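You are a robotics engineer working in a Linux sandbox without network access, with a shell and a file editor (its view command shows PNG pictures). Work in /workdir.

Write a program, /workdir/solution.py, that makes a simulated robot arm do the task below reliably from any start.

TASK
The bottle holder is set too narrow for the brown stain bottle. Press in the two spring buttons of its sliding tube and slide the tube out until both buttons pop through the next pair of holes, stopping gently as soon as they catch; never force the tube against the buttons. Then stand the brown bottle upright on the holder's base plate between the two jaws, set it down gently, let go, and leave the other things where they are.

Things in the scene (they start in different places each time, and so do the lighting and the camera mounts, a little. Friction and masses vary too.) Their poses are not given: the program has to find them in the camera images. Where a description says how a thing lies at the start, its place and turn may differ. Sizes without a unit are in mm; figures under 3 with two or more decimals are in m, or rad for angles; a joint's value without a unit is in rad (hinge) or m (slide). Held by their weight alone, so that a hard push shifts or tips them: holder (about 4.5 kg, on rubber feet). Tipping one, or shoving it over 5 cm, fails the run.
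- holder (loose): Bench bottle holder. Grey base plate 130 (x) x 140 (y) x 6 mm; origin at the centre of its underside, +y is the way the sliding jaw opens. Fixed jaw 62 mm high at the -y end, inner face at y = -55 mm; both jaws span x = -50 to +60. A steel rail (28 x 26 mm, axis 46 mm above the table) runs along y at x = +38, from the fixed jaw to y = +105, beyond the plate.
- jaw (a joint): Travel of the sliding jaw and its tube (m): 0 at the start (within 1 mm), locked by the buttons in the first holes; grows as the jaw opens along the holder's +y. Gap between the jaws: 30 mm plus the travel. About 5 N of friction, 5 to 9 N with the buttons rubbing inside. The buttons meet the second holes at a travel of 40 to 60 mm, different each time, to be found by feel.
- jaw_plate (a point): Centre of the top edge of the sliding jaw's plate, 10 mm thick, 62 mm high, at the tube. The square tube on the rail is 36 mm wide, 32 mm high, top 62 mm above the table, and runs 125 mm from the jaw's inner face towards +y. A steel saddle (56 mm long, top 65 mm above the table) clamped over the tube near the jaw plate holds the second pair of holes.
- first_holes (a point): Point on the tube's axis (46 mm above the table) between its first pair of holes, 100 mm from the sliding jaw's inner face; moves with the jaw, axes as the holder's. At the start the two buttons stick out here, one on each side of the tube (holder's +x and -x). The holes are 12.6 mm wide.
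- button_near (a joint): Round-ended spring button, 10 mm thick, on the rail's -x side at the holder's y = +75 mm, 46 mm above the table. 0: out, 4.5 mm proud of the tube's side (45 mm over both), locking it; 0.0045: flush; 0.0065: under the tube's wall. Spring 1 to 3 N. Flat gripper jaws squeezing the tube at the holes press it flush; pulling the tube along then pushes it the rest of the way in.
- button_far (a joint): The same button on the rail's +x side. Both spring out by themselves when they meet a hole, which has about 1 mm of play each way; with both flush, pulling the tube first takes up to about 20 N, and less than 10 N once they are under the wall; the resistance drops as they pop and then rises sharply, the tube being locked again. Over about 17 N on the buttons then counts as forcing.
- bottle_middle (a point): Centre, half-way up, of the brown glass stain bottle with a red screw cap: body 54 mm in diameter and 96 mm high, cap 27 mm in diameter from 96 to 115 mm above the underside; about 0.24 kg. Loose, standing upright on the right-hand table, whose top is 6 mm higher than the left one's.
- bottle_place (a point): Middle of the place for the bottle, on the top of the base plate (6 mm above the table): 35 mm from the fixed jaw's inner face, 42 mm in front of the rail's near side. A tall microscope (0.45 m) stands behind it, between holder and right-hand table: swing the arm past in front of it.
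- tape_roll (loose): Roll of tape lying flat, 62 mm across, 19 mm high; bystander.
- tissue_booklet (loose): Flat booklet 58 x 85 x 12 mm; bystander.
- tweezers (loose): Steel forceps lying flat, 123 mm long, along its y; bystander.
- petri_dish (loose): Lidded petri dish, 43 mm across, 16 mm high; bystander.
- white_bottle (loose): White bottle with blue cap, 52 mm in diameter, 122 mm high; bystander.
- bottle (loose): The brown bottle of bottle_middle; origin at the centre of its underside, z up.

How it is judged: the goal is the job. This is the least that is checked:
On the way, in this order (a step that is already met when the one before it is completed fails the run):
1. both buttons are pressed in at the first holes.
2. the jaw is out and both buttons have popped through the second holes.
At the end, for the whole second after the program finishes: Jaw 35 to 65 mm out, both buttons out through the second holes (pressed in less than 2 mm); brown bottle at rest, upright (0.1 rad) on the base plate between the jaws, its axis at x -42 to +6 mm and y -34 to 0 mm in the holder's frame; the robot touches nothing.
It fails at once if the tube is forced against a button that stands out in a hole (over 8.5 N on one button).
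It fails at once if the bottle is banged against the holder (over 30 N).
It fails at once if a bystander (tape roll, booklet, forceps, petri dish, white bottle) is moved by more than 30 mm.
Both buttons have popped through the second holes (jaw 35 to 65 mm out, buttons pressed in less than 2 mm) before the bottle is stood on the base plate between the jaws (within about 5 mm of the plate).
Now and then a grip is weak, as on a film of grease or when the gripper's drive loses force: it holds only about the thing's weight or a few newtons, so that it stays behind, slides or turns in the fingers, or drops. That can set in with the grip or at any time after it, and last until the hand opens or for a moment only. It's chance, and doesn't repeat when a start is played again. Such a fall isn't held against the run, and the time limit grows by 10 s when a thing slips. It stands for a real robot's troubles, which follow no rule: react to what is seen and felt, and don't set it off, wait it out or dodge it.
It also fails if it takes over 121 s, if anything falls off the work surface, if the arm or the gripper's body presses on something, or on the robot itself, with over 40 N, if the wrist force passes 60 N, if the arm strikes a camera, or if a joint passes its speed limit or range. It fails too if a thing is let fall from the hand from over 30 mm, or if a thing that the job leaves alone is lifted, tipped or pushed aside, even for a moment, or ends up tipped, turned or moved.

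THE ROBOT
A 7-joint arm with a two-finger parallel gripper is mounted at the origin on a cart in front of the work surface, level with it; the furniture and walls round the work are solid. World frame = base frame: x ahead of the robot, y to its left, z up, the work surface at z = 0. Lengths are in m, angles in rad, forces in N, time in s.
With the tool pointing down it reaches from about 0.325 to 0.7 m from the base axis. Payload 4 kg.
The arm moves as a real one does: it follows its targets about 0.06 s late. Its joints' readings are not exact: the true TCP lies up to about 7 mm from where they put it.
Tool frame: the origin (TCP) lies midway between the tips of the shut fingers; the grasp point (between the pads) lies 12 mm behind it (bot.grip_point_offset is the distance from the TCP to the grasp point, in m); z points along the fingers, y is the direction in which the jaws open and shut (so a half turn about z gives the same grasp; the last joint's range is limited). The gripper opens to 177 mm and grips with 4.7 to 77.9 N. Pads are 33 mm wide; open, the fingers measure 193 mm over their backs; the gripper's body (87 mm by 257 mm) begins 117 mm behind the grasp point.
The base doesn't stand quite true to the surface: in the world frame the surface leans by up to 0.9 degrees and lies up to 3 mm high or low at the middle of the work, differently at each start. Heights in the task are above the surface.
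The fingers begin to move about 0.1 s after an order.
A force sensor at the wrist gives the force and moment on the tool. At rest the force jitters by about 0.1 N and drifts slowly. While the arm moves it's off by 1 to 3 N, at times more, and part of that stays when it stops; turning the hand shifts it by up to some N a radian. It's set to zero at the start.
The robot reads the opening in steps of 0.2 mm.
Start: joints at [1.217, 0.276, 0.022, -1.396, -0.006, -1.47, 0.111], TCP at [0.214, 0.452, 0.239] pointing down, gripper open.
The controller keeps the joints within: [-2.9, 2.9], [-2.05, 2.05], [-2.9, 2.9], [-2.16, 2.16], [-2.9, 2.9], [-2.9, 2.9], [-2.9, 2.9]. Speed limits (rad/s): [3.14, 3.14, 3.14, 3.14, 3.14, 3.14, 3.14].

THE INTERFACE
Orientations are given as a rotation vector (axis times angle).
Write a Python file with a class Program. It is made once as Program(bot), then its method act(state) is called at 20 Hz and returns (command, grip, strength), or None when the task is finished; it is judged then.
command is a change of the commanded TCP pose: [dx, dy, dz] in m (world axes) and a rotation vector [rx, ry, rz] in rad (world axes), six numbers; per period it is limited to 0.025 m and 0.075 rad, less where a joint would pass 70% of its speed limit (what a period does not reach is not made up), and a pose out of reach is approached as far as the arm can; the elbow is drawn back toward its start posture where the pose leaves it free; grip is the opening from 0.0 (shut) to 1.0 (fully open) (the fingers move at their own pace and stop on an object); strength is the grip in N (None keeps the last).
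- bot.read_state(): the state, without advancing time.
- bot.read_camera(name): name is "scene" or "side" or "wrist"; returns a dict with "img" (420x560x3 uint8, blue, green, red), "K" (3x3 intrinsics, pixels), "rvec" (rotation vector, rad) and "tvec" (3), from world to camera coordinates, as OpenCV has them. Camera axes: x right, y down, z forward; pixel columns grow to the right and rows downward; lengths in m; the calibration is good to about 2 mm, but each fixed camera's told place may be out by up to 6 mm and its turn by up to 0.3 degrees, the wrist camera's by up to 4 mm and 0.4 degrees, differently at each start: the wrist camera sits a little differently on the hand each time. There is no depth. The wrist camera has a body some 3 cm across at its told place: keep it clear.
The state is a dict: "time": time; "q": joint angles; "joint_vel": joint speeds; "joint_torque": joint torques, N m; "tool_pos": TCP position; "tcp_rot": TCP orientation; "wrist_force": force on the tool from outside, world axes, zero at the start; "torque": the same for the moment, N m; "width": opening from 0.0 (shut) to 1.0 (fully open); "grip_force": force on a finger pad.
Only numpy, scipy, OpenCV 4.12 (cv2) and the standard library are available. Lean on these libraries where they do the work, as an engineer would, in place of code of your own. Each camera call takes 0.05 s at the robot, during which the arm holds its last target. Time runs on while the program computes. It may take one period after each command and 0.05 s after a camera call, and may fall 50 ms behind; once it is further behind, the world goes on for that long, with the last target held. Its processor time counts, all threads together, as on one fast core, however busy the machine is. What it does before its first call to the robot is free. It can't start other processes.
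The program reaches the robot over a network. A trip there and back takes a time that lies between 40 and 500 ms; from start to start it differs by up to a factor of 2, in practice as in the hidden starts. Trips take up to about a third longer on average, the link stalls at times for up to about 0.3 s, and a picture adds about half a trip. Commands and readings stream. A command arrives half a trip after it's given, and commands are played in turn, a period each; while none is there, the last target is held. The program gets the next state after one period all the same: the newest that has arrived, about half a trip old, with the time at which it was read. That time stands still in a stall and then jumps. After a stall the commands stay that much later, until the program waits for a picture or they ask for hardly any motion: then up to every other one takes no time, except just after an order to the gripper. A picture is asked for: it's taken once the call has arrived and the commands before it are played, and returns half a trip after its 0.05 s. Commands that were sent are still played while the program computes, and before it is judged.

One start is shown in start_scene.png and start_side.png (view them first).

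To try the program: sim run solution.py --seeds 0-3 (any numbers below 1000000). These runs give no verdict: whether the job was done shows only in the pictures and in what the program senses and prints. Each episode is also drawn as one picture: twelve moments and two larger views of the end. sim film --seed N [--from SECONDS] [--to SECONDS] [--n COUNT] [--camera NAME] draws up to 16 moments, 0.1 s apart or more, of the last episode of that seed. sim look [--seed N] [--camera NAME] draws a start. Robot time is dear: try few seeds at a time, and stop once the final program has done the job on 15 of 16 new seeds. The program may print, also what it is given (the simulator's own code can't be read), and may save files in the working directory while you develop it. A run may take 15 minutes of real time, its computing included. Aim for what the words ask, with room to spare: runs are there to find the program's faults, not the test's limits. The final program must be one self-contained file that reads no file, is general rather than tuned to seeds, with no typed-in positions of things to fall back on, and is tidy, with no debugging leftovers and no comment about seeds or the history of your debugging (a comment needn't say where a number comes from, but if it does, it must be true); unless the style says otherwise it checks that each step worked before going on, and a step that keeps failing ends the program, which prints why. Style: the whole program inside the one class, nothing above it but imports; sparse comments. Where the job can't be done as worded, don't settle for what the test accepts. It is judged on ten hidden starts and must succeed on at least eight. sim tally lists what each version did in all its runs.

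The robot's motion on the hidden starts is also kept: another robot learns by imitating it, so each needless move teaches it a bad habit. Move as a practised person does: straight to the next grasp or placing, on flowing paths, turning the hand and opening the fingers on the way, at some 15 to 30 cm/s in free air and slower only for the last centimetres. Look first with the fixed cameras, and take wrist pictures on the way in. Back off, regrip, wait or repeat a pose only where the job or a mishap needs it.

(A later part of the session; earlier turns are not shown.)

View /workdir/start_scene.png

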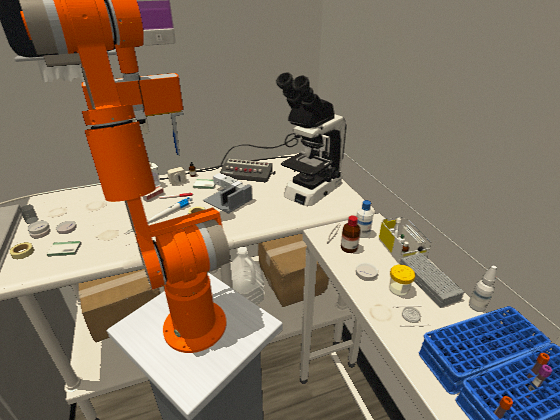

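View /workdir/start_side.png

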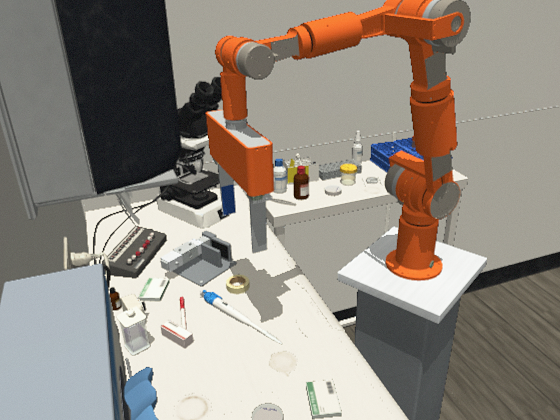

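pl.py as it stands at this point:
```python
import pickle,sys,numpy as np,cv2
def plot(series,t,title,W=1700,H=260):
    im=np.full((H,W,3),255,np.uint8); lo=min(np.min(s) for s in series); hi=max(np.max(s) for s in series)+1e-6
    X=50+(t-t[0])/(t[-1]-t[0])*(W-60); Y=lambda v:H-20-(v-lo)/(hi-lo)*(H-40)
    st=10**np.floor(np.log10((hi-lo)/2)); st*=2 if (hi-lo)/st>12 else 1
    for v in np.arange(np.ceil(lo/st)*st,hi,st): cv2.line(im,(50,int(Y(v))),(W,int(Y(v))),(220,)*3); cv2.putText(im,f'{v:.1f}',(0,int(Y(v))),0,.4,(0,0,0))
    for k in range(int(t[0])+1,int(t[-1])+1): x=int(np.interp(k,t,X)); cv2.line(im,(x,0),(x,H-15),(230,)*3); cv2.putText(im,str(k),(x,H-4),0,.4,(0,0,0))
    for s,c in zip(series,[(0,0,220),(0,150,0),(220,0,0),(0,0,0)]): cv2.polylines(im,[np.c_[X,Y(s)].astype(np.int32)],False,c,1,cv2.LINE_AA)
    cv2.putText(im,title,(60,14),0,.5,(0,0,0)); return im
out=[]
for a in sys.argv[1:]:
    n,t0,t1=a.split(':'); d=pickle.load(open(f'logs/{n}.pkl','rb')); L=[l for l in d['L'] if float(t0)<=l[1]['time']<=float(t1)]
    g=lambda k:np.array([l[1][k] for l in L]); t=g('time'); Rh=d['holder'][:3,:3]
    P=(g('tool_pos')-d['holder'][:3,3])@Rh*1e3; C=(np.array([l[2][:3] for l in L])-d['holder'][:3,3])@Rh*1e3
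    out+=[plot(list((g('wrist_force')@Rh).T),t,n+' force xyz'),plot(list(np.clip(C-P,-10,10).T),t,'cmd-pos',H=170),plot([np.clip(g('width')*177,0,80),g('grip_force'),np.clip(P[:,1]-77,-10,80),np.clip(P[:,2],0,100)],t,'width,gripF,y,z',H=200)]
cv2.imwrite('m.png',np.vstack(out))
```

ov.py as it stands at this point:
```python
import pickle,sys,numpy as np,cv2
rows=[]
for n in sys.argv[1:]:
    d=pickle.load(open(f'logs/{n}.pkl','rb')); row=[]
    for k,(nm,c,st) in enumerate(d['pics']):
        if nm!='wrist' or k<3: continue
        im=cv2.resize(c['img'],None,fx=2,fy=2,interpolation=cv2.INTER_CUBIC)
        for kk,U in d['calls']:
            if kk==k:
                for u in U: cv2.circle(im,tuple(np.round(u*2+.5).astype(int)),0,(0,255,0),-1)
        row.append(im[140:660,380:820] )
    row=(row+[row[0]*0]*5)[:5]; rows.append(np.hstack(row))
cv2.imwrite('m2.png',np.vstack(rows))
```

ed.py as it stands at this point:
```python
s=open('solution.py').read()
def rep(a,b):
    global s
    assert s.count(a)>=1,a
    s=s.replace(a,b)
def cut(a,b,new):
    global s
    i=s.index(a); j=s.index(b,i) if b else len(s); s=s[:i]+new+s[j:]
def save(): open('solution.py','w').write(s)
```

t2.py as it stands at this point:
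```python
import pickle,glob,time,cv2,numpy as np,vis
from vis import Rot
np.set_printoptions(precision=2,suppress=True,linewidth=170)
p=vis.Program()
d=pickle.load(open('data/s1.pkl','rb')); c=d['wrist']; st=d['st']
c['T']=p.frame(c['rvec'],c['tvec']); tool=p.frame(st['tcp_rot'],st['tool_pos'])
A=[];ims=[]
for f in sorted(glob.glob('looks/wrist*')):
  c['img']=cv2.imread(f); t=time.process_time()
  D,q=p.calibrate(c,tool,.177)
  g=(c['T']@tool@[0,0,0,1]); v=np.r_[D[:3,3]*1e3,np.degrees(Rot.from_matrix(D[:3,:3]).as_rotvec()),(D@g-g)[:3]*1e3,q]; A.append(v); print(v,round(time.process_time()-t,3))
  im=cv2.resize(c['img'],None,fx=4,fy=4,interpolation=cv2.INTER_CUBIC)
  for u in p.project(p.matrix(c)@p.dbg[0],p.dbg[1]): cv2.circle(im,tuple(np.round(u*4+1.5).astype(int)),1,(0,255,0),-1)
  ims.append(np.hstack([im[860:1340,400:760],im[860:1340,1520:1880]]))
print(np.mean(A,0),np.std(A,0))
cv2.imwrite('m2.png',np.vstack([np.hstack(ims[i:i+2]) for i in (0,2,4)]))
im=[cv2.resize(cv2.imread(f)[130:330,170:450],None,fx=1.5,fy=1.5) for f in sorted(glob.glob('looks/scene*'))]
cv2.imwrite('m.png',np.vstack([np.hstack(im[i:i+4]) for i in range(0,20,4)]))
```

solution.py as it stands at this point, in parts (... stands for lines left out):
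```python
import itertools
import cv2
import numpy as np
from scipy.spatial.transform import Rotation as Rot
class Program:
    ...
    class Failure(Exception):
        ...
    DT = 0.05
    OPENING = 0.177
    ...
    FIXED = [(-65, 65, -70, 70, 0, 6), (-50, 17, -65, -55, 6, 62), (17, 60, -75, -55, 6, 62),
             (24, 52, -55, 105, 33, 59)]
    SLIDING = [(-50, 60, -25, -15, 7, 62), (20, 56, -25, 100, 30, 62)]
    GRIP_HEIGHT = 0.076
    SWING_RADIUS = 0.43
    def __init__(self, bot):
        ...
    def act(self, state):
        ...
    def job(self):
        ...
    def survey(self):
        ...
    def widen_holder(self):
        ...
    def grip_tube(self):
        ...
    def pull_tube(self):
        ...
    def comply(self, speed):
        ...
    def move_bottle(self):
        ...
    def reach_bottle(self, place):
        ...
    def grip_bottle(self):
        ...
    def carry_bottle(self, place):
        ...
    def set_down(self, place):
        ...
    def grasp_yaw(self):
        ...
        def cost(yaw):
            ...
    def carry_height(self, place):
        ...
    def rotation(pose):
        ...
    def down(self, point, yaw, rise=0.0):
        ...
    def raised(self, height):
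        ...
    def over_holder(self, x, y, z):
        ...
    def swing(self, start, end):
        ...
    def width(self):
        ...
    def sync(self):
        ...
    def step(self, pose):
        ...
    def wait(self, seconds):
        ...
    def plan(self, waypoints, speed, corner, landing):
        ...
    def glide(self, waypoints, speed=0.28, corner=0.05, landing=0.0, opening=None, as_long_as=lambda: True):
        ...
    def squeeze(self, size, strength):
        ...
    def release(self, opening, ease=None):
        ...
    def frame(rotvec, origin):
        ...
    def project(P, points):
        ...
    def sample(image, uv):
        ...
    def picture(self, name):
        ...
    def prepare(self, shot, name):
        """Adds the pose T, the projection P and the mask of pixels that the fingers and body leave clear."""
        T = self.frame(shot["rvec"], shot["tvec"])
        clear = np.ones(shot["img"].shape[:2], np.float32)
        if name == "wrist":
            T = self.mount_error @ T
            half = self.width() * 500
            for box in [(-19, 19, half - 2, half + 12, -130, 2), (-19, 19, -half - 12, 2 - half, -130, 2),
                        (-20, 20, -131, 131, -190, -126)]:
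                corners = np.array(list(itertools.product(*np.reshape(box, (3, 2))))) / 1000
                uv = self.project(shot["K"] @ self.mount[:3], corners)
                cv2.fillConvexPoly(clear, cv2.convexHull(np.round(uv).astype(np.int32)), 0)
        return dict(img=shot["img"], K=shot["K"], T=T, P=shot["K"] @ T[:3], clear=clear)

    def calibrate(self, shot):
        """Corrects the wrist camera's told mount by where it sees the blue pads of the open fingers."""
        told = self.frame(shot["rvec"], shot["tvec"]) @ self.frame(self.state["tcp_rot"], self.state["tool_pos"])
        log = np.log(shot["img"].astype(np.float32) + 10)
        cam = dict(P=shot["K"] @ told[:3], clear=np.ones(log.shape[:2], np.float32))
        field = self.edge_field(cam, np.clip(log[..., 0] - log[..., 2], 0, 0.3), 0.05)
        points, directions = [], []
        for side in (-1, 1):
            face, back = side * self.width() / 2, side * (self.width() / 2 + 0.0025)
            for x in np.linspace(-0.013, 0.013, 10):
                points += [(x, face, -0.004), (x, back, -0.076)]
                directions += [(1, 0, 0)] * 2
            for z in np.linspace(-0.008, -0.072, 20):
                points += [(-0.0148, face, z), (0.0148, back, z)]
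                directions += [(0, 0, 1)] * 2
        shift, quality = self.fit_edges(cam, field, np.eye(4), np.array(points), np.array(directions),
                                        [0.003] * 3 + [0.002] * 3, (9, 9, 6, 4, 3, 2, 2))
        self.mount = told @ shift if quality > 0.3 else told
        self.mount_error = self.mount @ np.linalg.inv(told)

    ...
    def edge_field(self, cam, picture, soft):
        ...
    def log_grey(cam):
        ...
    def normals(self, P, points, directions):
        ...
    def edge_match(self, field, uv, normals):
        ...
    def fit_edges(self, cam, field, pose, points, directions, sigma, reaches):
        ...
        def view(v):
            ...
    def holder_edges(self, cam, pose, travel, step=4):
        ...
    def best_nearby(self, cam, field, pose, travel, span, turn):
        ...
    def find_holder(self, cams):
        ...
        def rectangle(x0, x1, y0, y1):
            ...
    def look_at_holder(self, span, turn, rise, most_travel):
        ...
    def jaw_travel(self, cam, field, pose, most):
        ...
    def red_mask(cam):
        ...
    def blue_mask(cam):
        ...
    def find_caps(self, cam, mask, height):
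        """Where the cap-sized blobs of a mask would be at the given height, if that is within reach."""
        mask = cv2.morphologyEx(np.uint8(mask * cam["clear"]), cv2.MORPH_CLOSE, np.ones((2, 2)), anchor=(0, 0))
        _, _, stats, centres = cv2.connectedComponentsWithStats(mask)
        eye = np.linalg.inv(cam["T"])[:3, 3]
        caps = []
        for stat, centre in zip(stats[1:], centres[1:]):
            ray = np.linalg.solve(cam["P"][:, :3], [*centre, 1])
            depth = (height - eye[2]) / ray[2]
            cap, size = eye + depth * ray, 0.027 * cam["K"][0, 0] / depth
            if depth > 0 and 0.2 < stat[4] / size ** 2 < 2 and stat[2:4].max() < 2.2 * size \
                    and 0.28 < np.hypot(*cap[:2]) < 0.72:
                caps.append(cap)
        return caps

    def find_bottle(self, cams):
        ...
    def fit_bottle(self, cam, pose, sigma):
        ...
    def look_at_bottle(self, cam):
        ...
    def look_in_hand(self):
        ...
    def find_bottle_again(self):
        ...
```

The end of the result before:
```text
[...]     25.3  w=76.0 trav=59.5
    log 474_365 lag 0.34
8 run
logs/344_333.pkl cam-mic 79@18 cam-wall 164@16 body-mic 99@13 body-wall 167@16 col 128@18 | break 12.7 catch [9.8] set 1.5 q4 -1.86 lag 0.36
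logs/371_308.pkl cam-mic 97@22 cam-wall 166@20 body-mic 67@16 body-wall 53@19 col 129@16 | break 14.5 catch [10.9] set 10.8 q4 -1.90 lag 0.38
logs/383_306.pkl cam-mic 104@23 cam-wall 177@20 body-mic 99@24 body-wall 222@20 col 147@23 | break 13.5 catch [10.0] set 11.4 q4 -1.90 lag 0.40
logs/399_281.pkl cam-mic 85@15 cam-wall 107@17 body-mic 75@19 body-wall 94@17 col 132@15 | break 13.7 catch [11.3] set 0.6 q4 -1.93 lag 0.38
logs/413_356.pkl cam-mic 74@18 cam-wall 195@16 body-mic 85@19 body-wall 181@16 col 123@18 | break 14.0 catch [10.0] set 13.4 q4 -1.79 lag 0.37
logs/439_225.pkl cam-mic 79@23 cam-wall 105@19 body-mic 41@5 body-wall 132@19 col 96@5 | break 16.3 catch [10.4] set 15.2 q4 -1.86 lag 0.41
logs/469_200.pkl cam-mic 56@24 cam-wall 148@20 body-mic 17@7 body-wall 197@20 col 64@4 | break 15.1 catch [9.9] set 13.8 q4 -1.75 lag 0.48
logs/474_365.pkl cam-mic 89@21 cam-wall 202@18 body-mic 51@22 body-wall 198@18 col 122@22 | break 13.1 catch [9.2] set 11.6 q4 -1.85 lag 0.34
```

```bash
cd /workdir; python3 pl.py 344_333:16:30 399_281:17:30 439_225:20:30; python3 ov.py 344_333 399_281 371_308 469_200; grep -A22 -E 'seed 10[01]: ' out.txt | grep fit
```

View /workdir/m.png

View /workdir/m2.png

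```text
      fit t=1.1 q=0.56 [-0.8  0.1  0.5] [-0.  0.  0.] moved [-0.8  0.1  0.5]
      fit t=2.9 q=0.51 [346.2 333.7  -0.9] [  0.   -0.1 -12.6] moved [ 0.5 -0.  -0.9]
      fit t=11.9 q=0.53 [344.7 333.9  -0.4] [ -0.    0.  -12.6] moved [ 0.5 -0.2  0.6]
      fit t=15.1 q=0.78 [ 492.2 -113.5    2.6] [-0.  0.  0.] moved [-2.3 -1.2 -3.4]
      fit t=19.9 q=0.63 [320.5 320.1  93.4] [ 0.1 -0.1  0. ] moved [-1.3 -1.6 -1.2]
      fit t=23.4 q=0.72 [322.6 321.3   4.8] [0.1 0.  0. ] moved [-1.  -2.4 -0.8]
      fit t=1.2 q=0.66 [-0.1  1.1 -0.6] [ 0. -0. -0.] moved [-0.1  1.1 -0.6]
      fit t=3.3 q=0.59 [399.9 282.   -5. ] [ 0.1 -0.3  3.7] moved [-0.1 -2.  -5. ]
      fit t=12.8 q=0.60 [399.5 281.9  -4.7] [ 0.  -0.3  3.6] moved [-0.4 -0.1  0.3]
      fit t=15.9 q=0.81 [591.2 -95.5   4.8] [ 0.  -0.1  0. ] moved [-0.7 -0.8 -1.2]
      fit t=20.6 q=0.60 [379.7 260.9  89.9] [ 0.  -0.2  0. ] moved [-1.  -1.  -4.3]
      fit t=24.0 q=0.58 [380.7 262.5  -0.5] [ 0. -0.  0.] moved [ 0.5 -1.2 -1.8]
```

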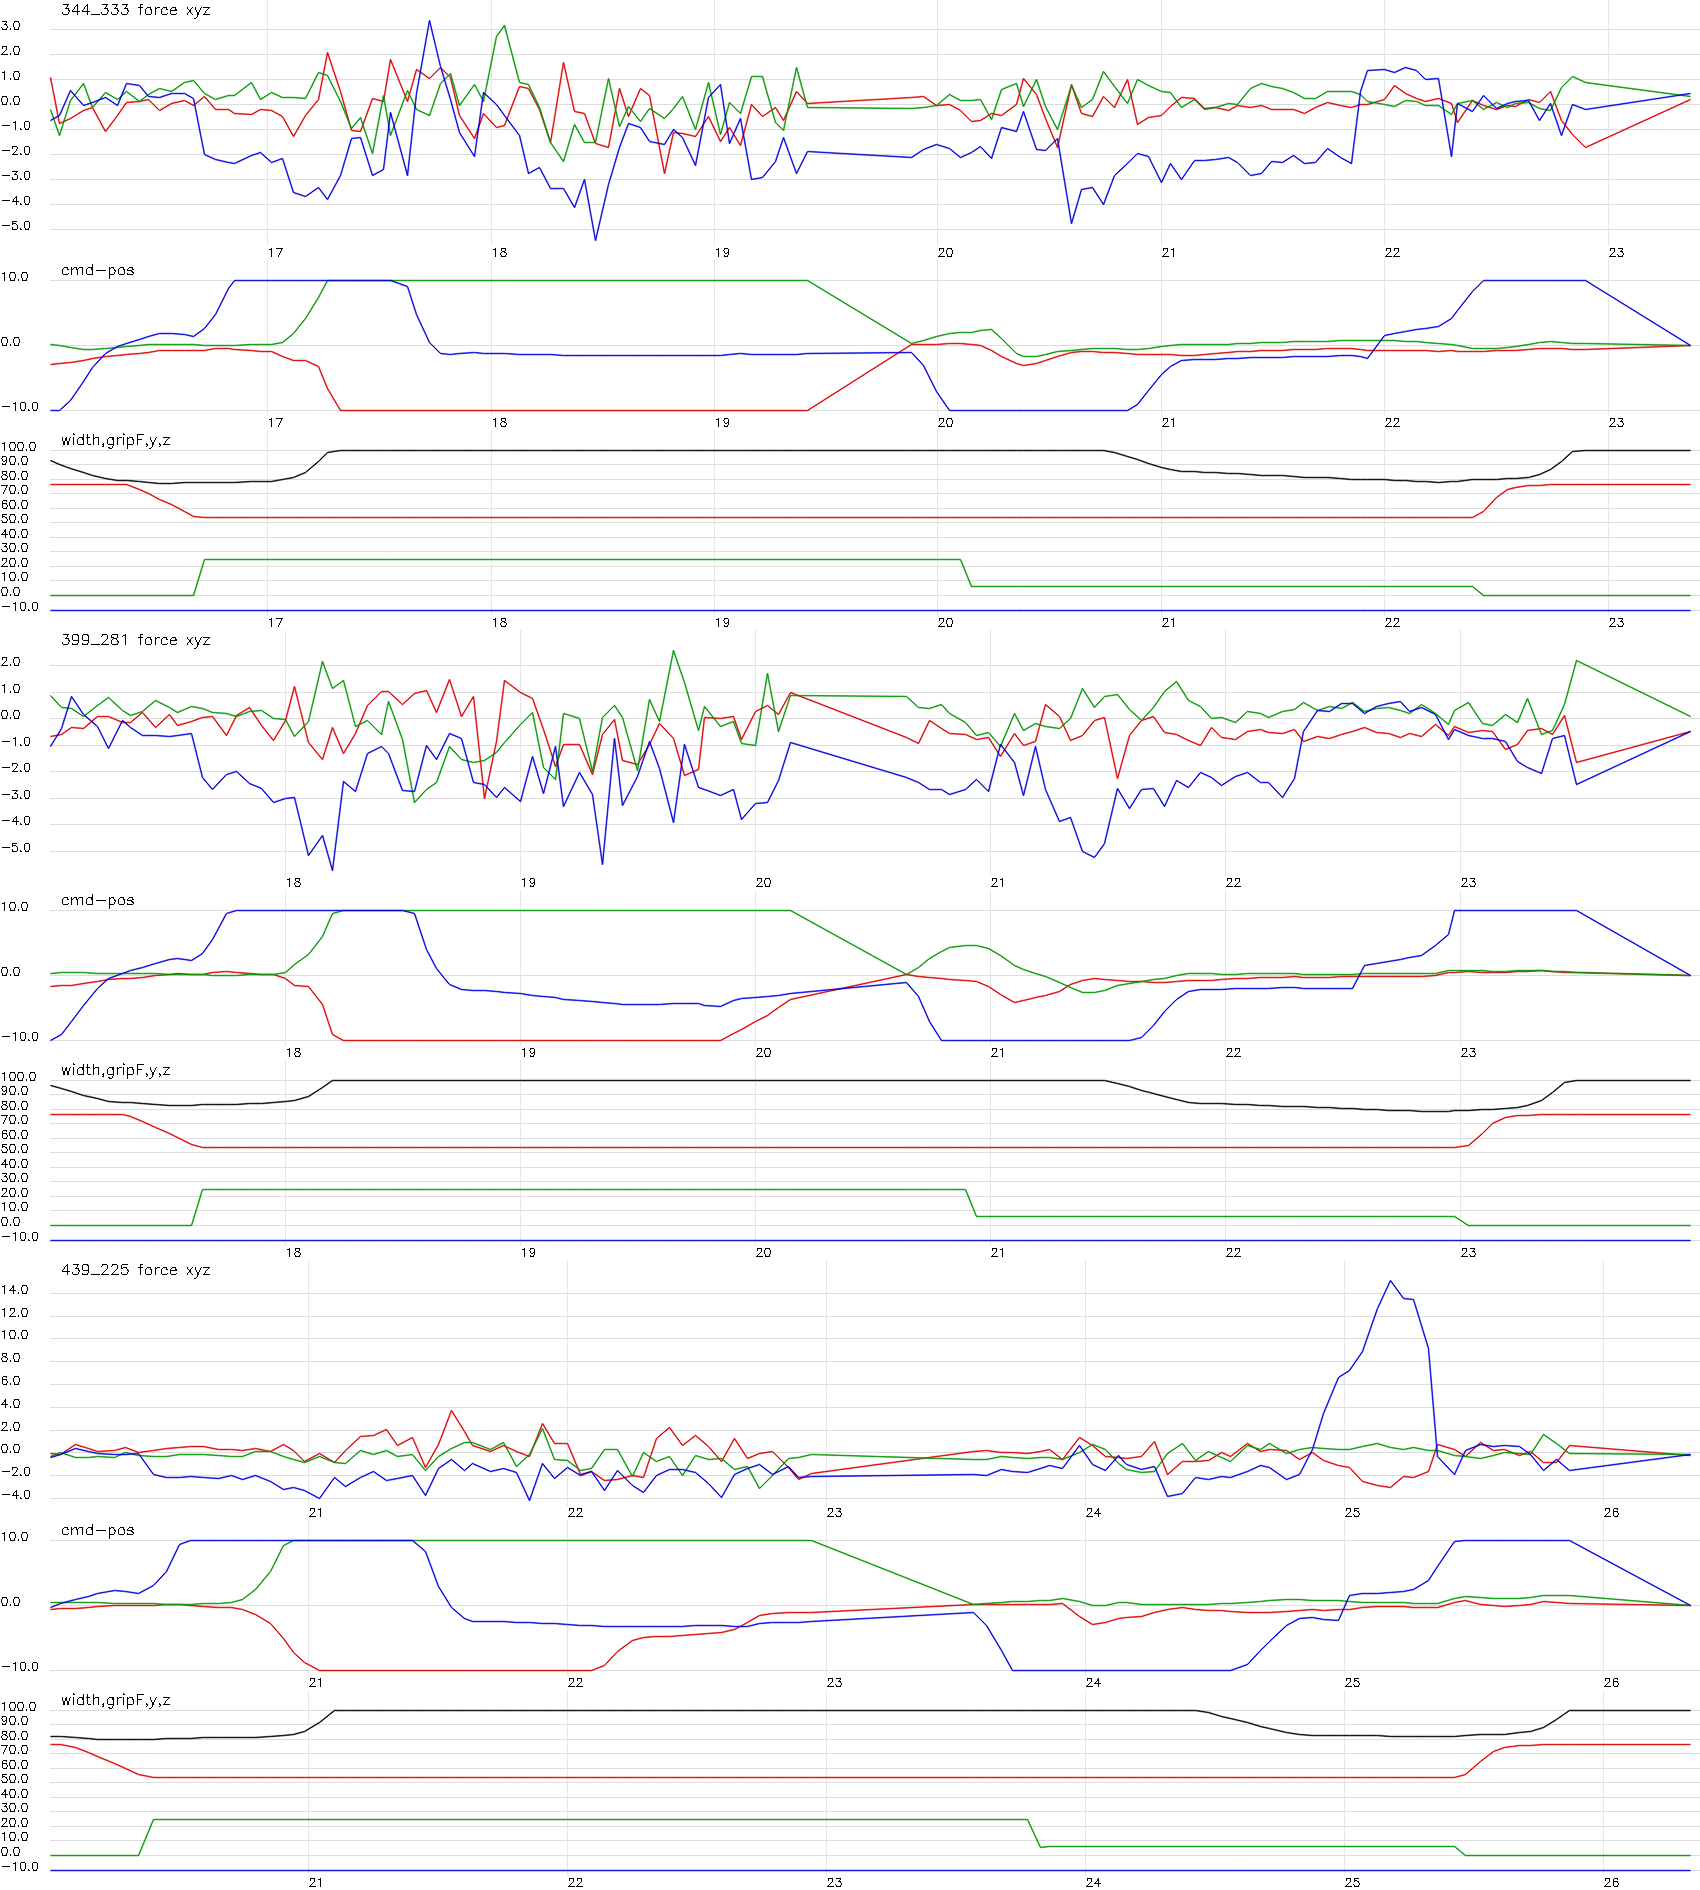

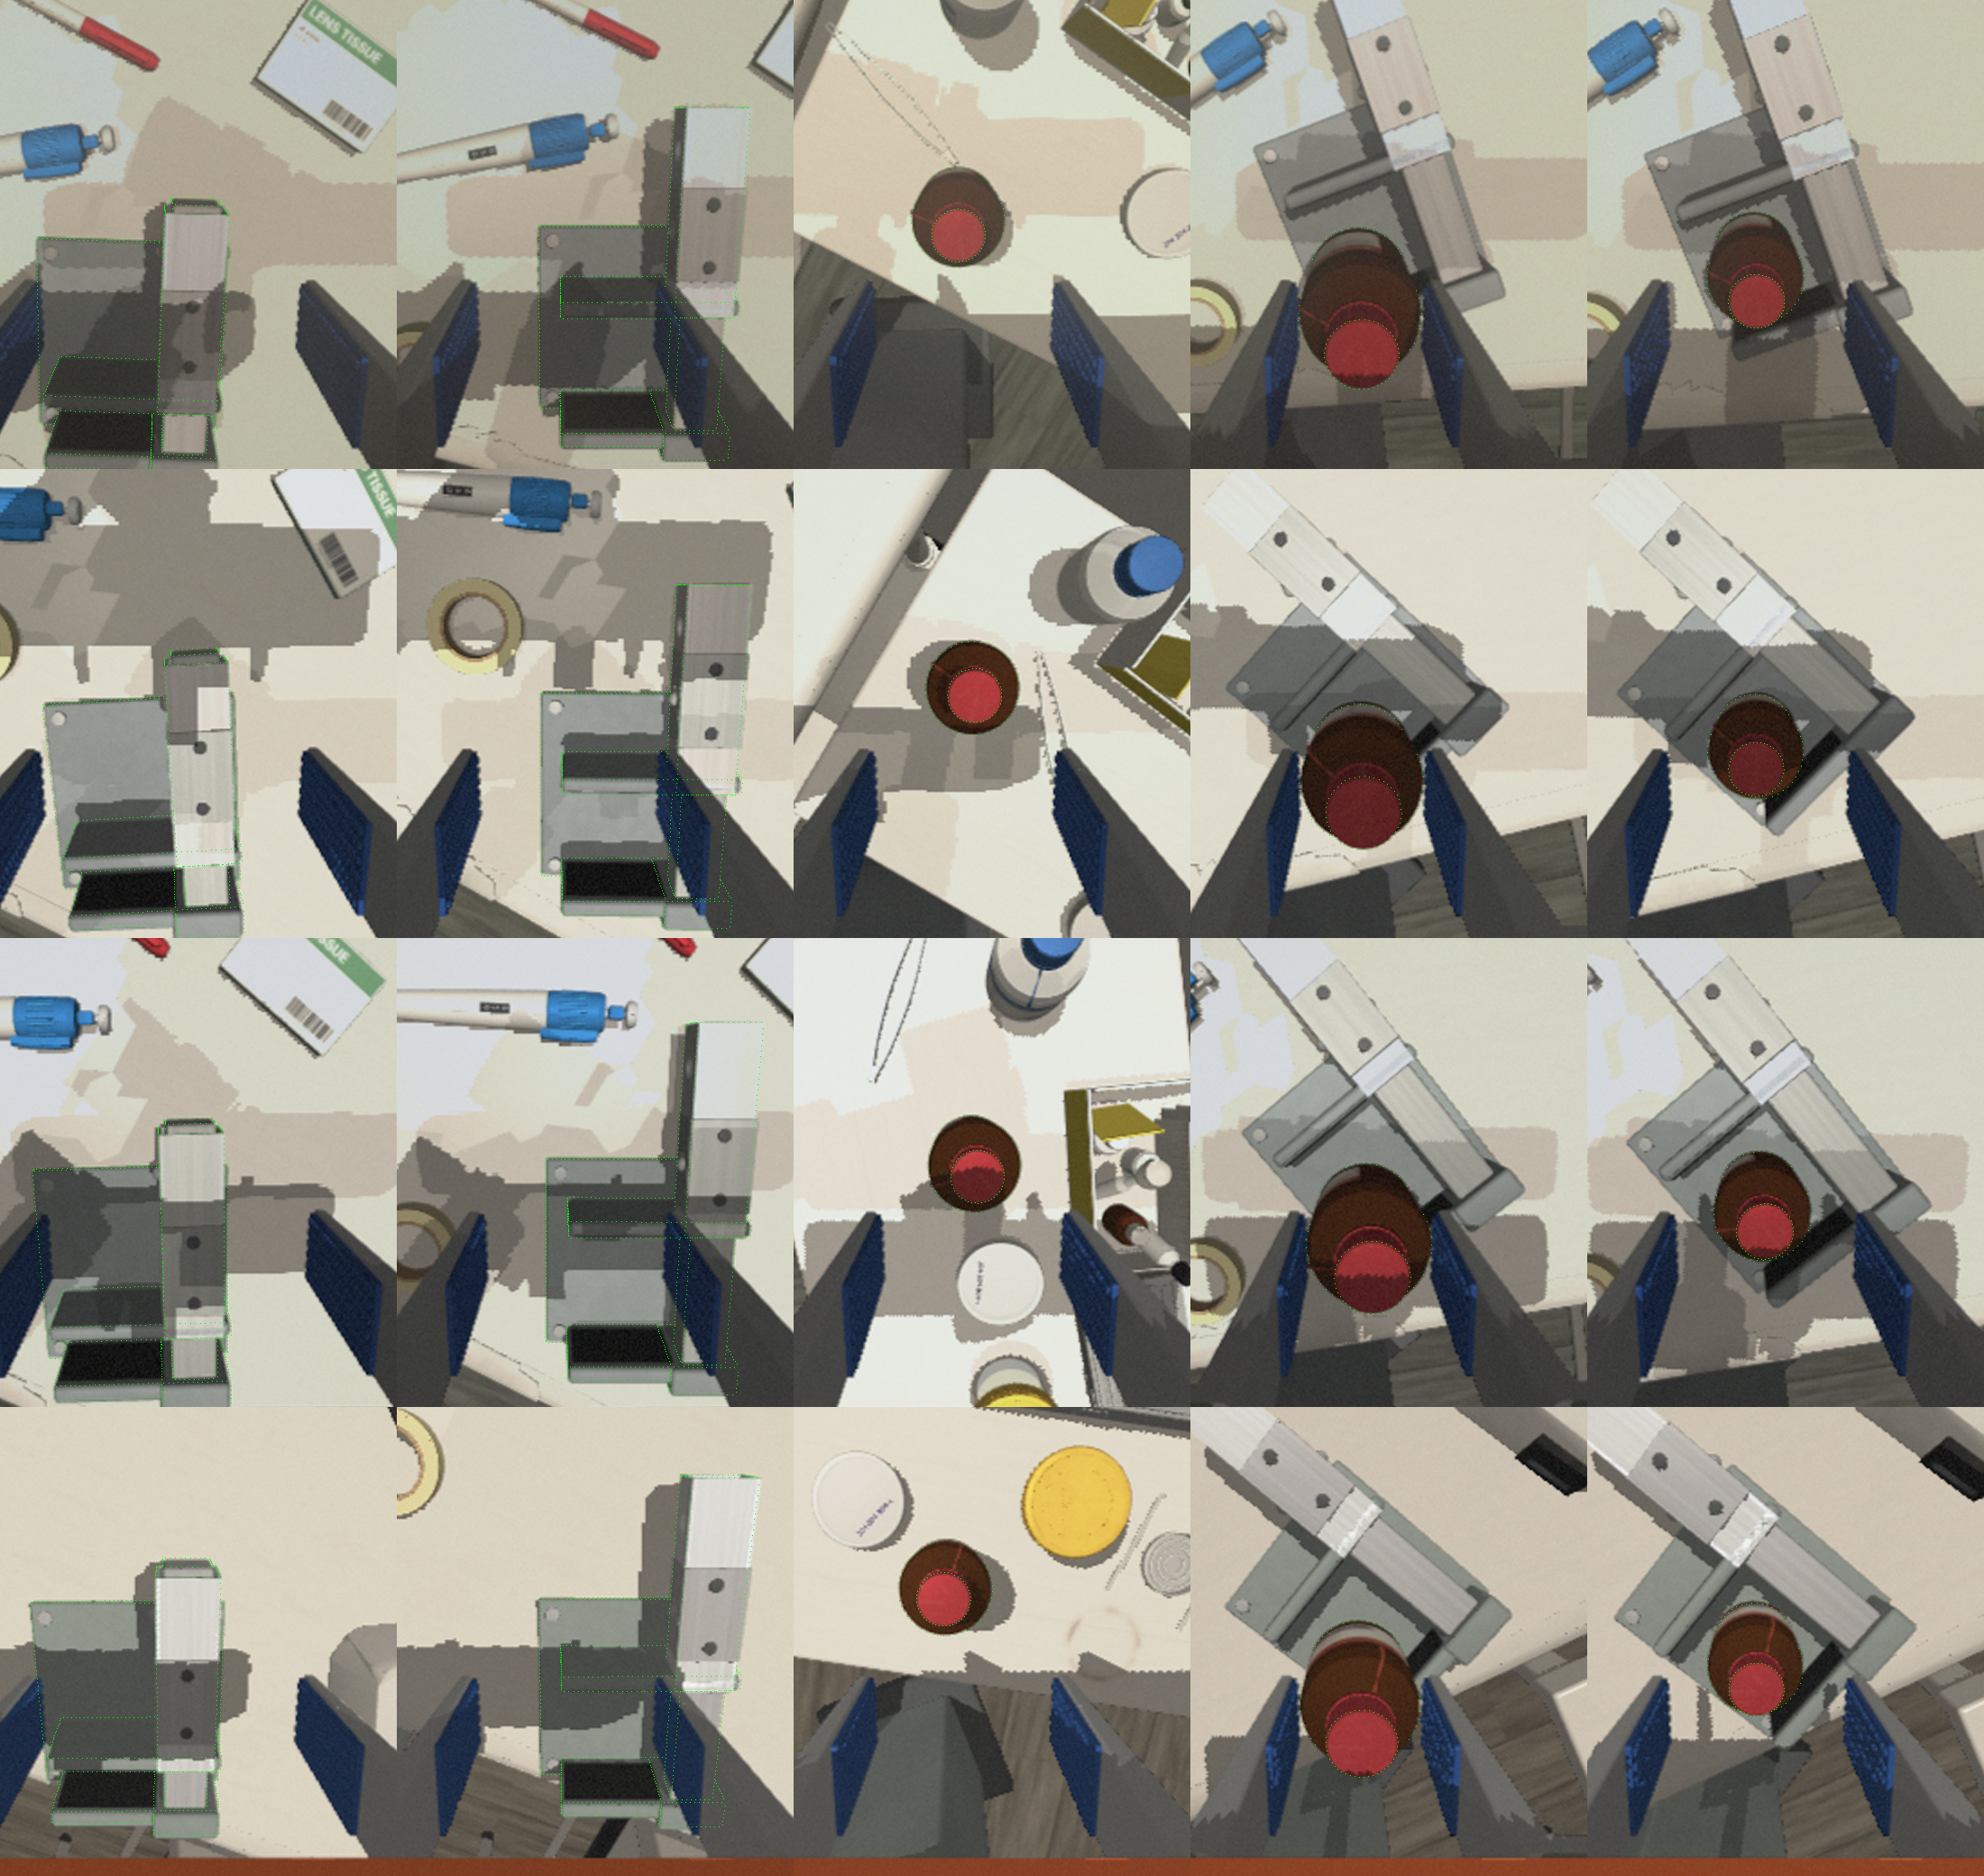

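```bash
cd /workdir; sim film --seed 100 --from 20.2 --to 22.9 --n 12 --camera wrist; python3 - <<'E'
from ed import *
rep('''        _, _, stats, centres = cv2.connectedComponentsWithStats(mask)
''','''        _, labels, stats, centres = cv2.connectedComponentsWithStats(mask)
        thickness = cv2.distanceTransform(mask, cv2.DIST_L2, 3)
''')
cut('        for stat, centre in zip','        return caps','''        for label in np.flatnonzero(stats[1:, 4] > 8) + 1:
            left, top, wide, high, area = stats[label]
            box = np.s_[top:top + high, left:left + wide]
            ray = np.linalg.solve(cam["P"][:, :3], [*centres[label], 1])
            depth = (height - eye[2]) / ray[2]
            cap, size = eye + depth * ray, 0.027 * cam["K"][0, 0] / depth
            compact = thickness[box][labels[box] == label].max() > 0.2 * max(wide, high)
            if compact and depth > 0 and 0.2 < area / size ** 2 < 2 and 0.28 < np.hypot(*cap[:2]) < 0.72:
                caps.append(cap)
''')
save()
E
cat > t8.py <<'E'
import pickle,glob,numpy as np,cv2,solution
np.set_printoptions(precision=3,suppress=True,linewidth=200)
p=solution.Program(None)
for f in sorted(glob.glob('logs/*')):
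    d=pickle.load(open(f,'rb')); p.mount,p.mount_error=d['mount'],d['mount_error']; p.state=d['pics'][5][2]
    sc=p.prepare(d['pics'][0][1],'scene'); w=p.prepare(d['pics'][5][1],'wrist')
    print(f,p.find_bottle([sc]),p.find_caps(sc,p.blue_mask(sc),.118),p.find_caps(w,p.blue_mask(w),.121))
for f in sorted(glob.glob('looks/scene*')):
    sc['img']=cv2.imread(f); print(f,p.find_bottle([sc]),p.find_caps(sc,p.blue_mask(sc),.118))
E
python3 t8.py
```

```text
picture: /workdir/pics/part_1_100.png
logs/344_333.pkl [ 0.493 -0.115  0.006] [array([0.247, 0.331, 0.118]), array([ 0.63 , -0.133,  0.118])] [array([ 0.63 , -0.13 ,  0.121]), array([ 0.387, -0.37 ,  0.121])]
logs/371_308.pkl [ 0.531 -0.172  0.006] [array([ 0.637, -0.103,  0.118]), array([0.242, 0.337, 0.118])] [array([ 0.63 , -0.109,  0.121])]
logs/383_306.pkl [ 0.385 -0.226  0.006] [array([0.225, 0.313, 0.118]), array([ 0.604, -0.137,  0.118])] []
logs/399_281.pkl [ 0.584 -0.091  0.006] [array([0.227, 0.321, 0.118]), array([ 0.656, -0.171,  0.118])] [array([ 0.658, -0.177,  0.121])]
logs/413_356.pkl [ 0.482 -0.064  0.006] [array([0.234, 0.324, 0.118]), array([ 0.584, -0.147,  0.118])] [array([ 0.601, -0.142,  0.121])]
logs/439_225.pkl [ 0.495 -0.219  0.006] [array([0.242, 0.333, 0.118]), array([ 0.639, -0.153,  0.118])] [array([ 0.637, -0.158,  0.121])]
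logs/469_200.pkl [ 0.404 -0.247  0.006] [array([ 0.588, -0.123,  0.118]), array([0.236, 0.329, 0.118])] [array([ 0.595, -0.125,  0.121])]
logs/474_365.pkl [ 0.462 -0.111  0.006] [array([ 0.658, -0.171,  0.118]), array([0.236, 0.32 , 0.118])] [array([ 0.363, -0.361,  0.121])]
looks/scene_10.png [ 0.475 -0.17   0.006] [array([0.232, 0.313, 0.118]), array([ 0.59 , -0.171,  0.118])]
looks/scene_11.png [ 0.513 -0.163  0.006] [array([0.244, 0.285, 0.118]), array([ 0.611, -0.208,  0.118])]
looks/scene_12.png [ 0.424 -0.266  0.006] [array([ 0.634, -0.174,  0.118])]
looks/scene_13.png [ 0.461 -0.266  0.006] [array([0.249, 0.327, 0.118]), array([ 0.61 , -0.17 ,  0.118])]
looks/scene_14.png [ 0.603 -0.197  0.006] [array([0.201, 0.274, 0.118]), array([ 0.518, -0.138,  0.118])]
looks/scene_15.png [ 0.387 -0.219  0.006] [array([0.227, 0.305, 0.118]), array([ 0.599, -0.174,  0.118])]
looks/scene_16.png [ 0.475 -0.158  0.006] [array([0.246, 0.291, 0.118]), array([ 0.603, -0.171,  0.118])]
looks/scene_17.png [ 0.482 -0.231  0.006] [array([ 0.603, -0.148,  0.118]), array([0.229, 0.289, 0.118])]
looks/scene_18.png [ 0.375 -0.281  0.006] [array([ 0.602, -0.175,  0.118]), array([0.215, 0.255, 0.118])]
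looks/scene_19.png [ 0.486 -0.19   0.006] [array([0.23 , 0.27 , 0.118]), array([ 0.569, -0.165,  0.118])]
looks/scene_20.png [ 0.501 -0.193  0.006] [array([ 0.63 , -0.138,  0.118]), array([0.214, 0.293, 0.118])]
looks/scene_21.png [ 0.476 -0.26   0.006] [array([0.248, 0.293, 0.118]), array([ 0.574, -0.184,  0.118])]
looks/scene_22.png [ 0.499 -0.135  0.006] [array([0.227, 0.3  , 0.118]), array([ 0.613, -0.183,  0.118])]
looks/scene_23.png [ 0.382 -0.254  0.006] [array([0.26 , 0.309, 0.118]), array([ 0.601, -0.144,  0.118])]
looks/scene_24.png [ 0.406 -0.25   0.006] [array([ 0.596, -0.181,  0.118]), array([0.195, 0.28 , 0.118])]
looks/scene_25.png [ 0.47  -0.116  0.006] [array([0.209, 0.255, 0.118]), array([ 0.553, -0.179,  0.118])]
looks/scene_26.png [ 0.497 -0.185  0.006] [array([ 0.639, -0.167,  0.118]), array([0.224, 0.299, 0.118])]
looks/scene_27.png [ 0.356 -0.275  0.006] [array([0.248, 0.322, 0.118]), array([ 0.627, -0.153,  0.118])]
looks/scene_28.png [ 0.481 -0.135  0.006] [array([ 0.608, -0.129,  0.118]), array([0.214, 0.292, 0.118])]
looks/scene_29.png [ 0.458 -0.174  0.006] [array([ 0.604, -0.152,  0.118]), array([0.208, 0.279, 0.118])]
```

View /workdir/pics/part_1_100.png

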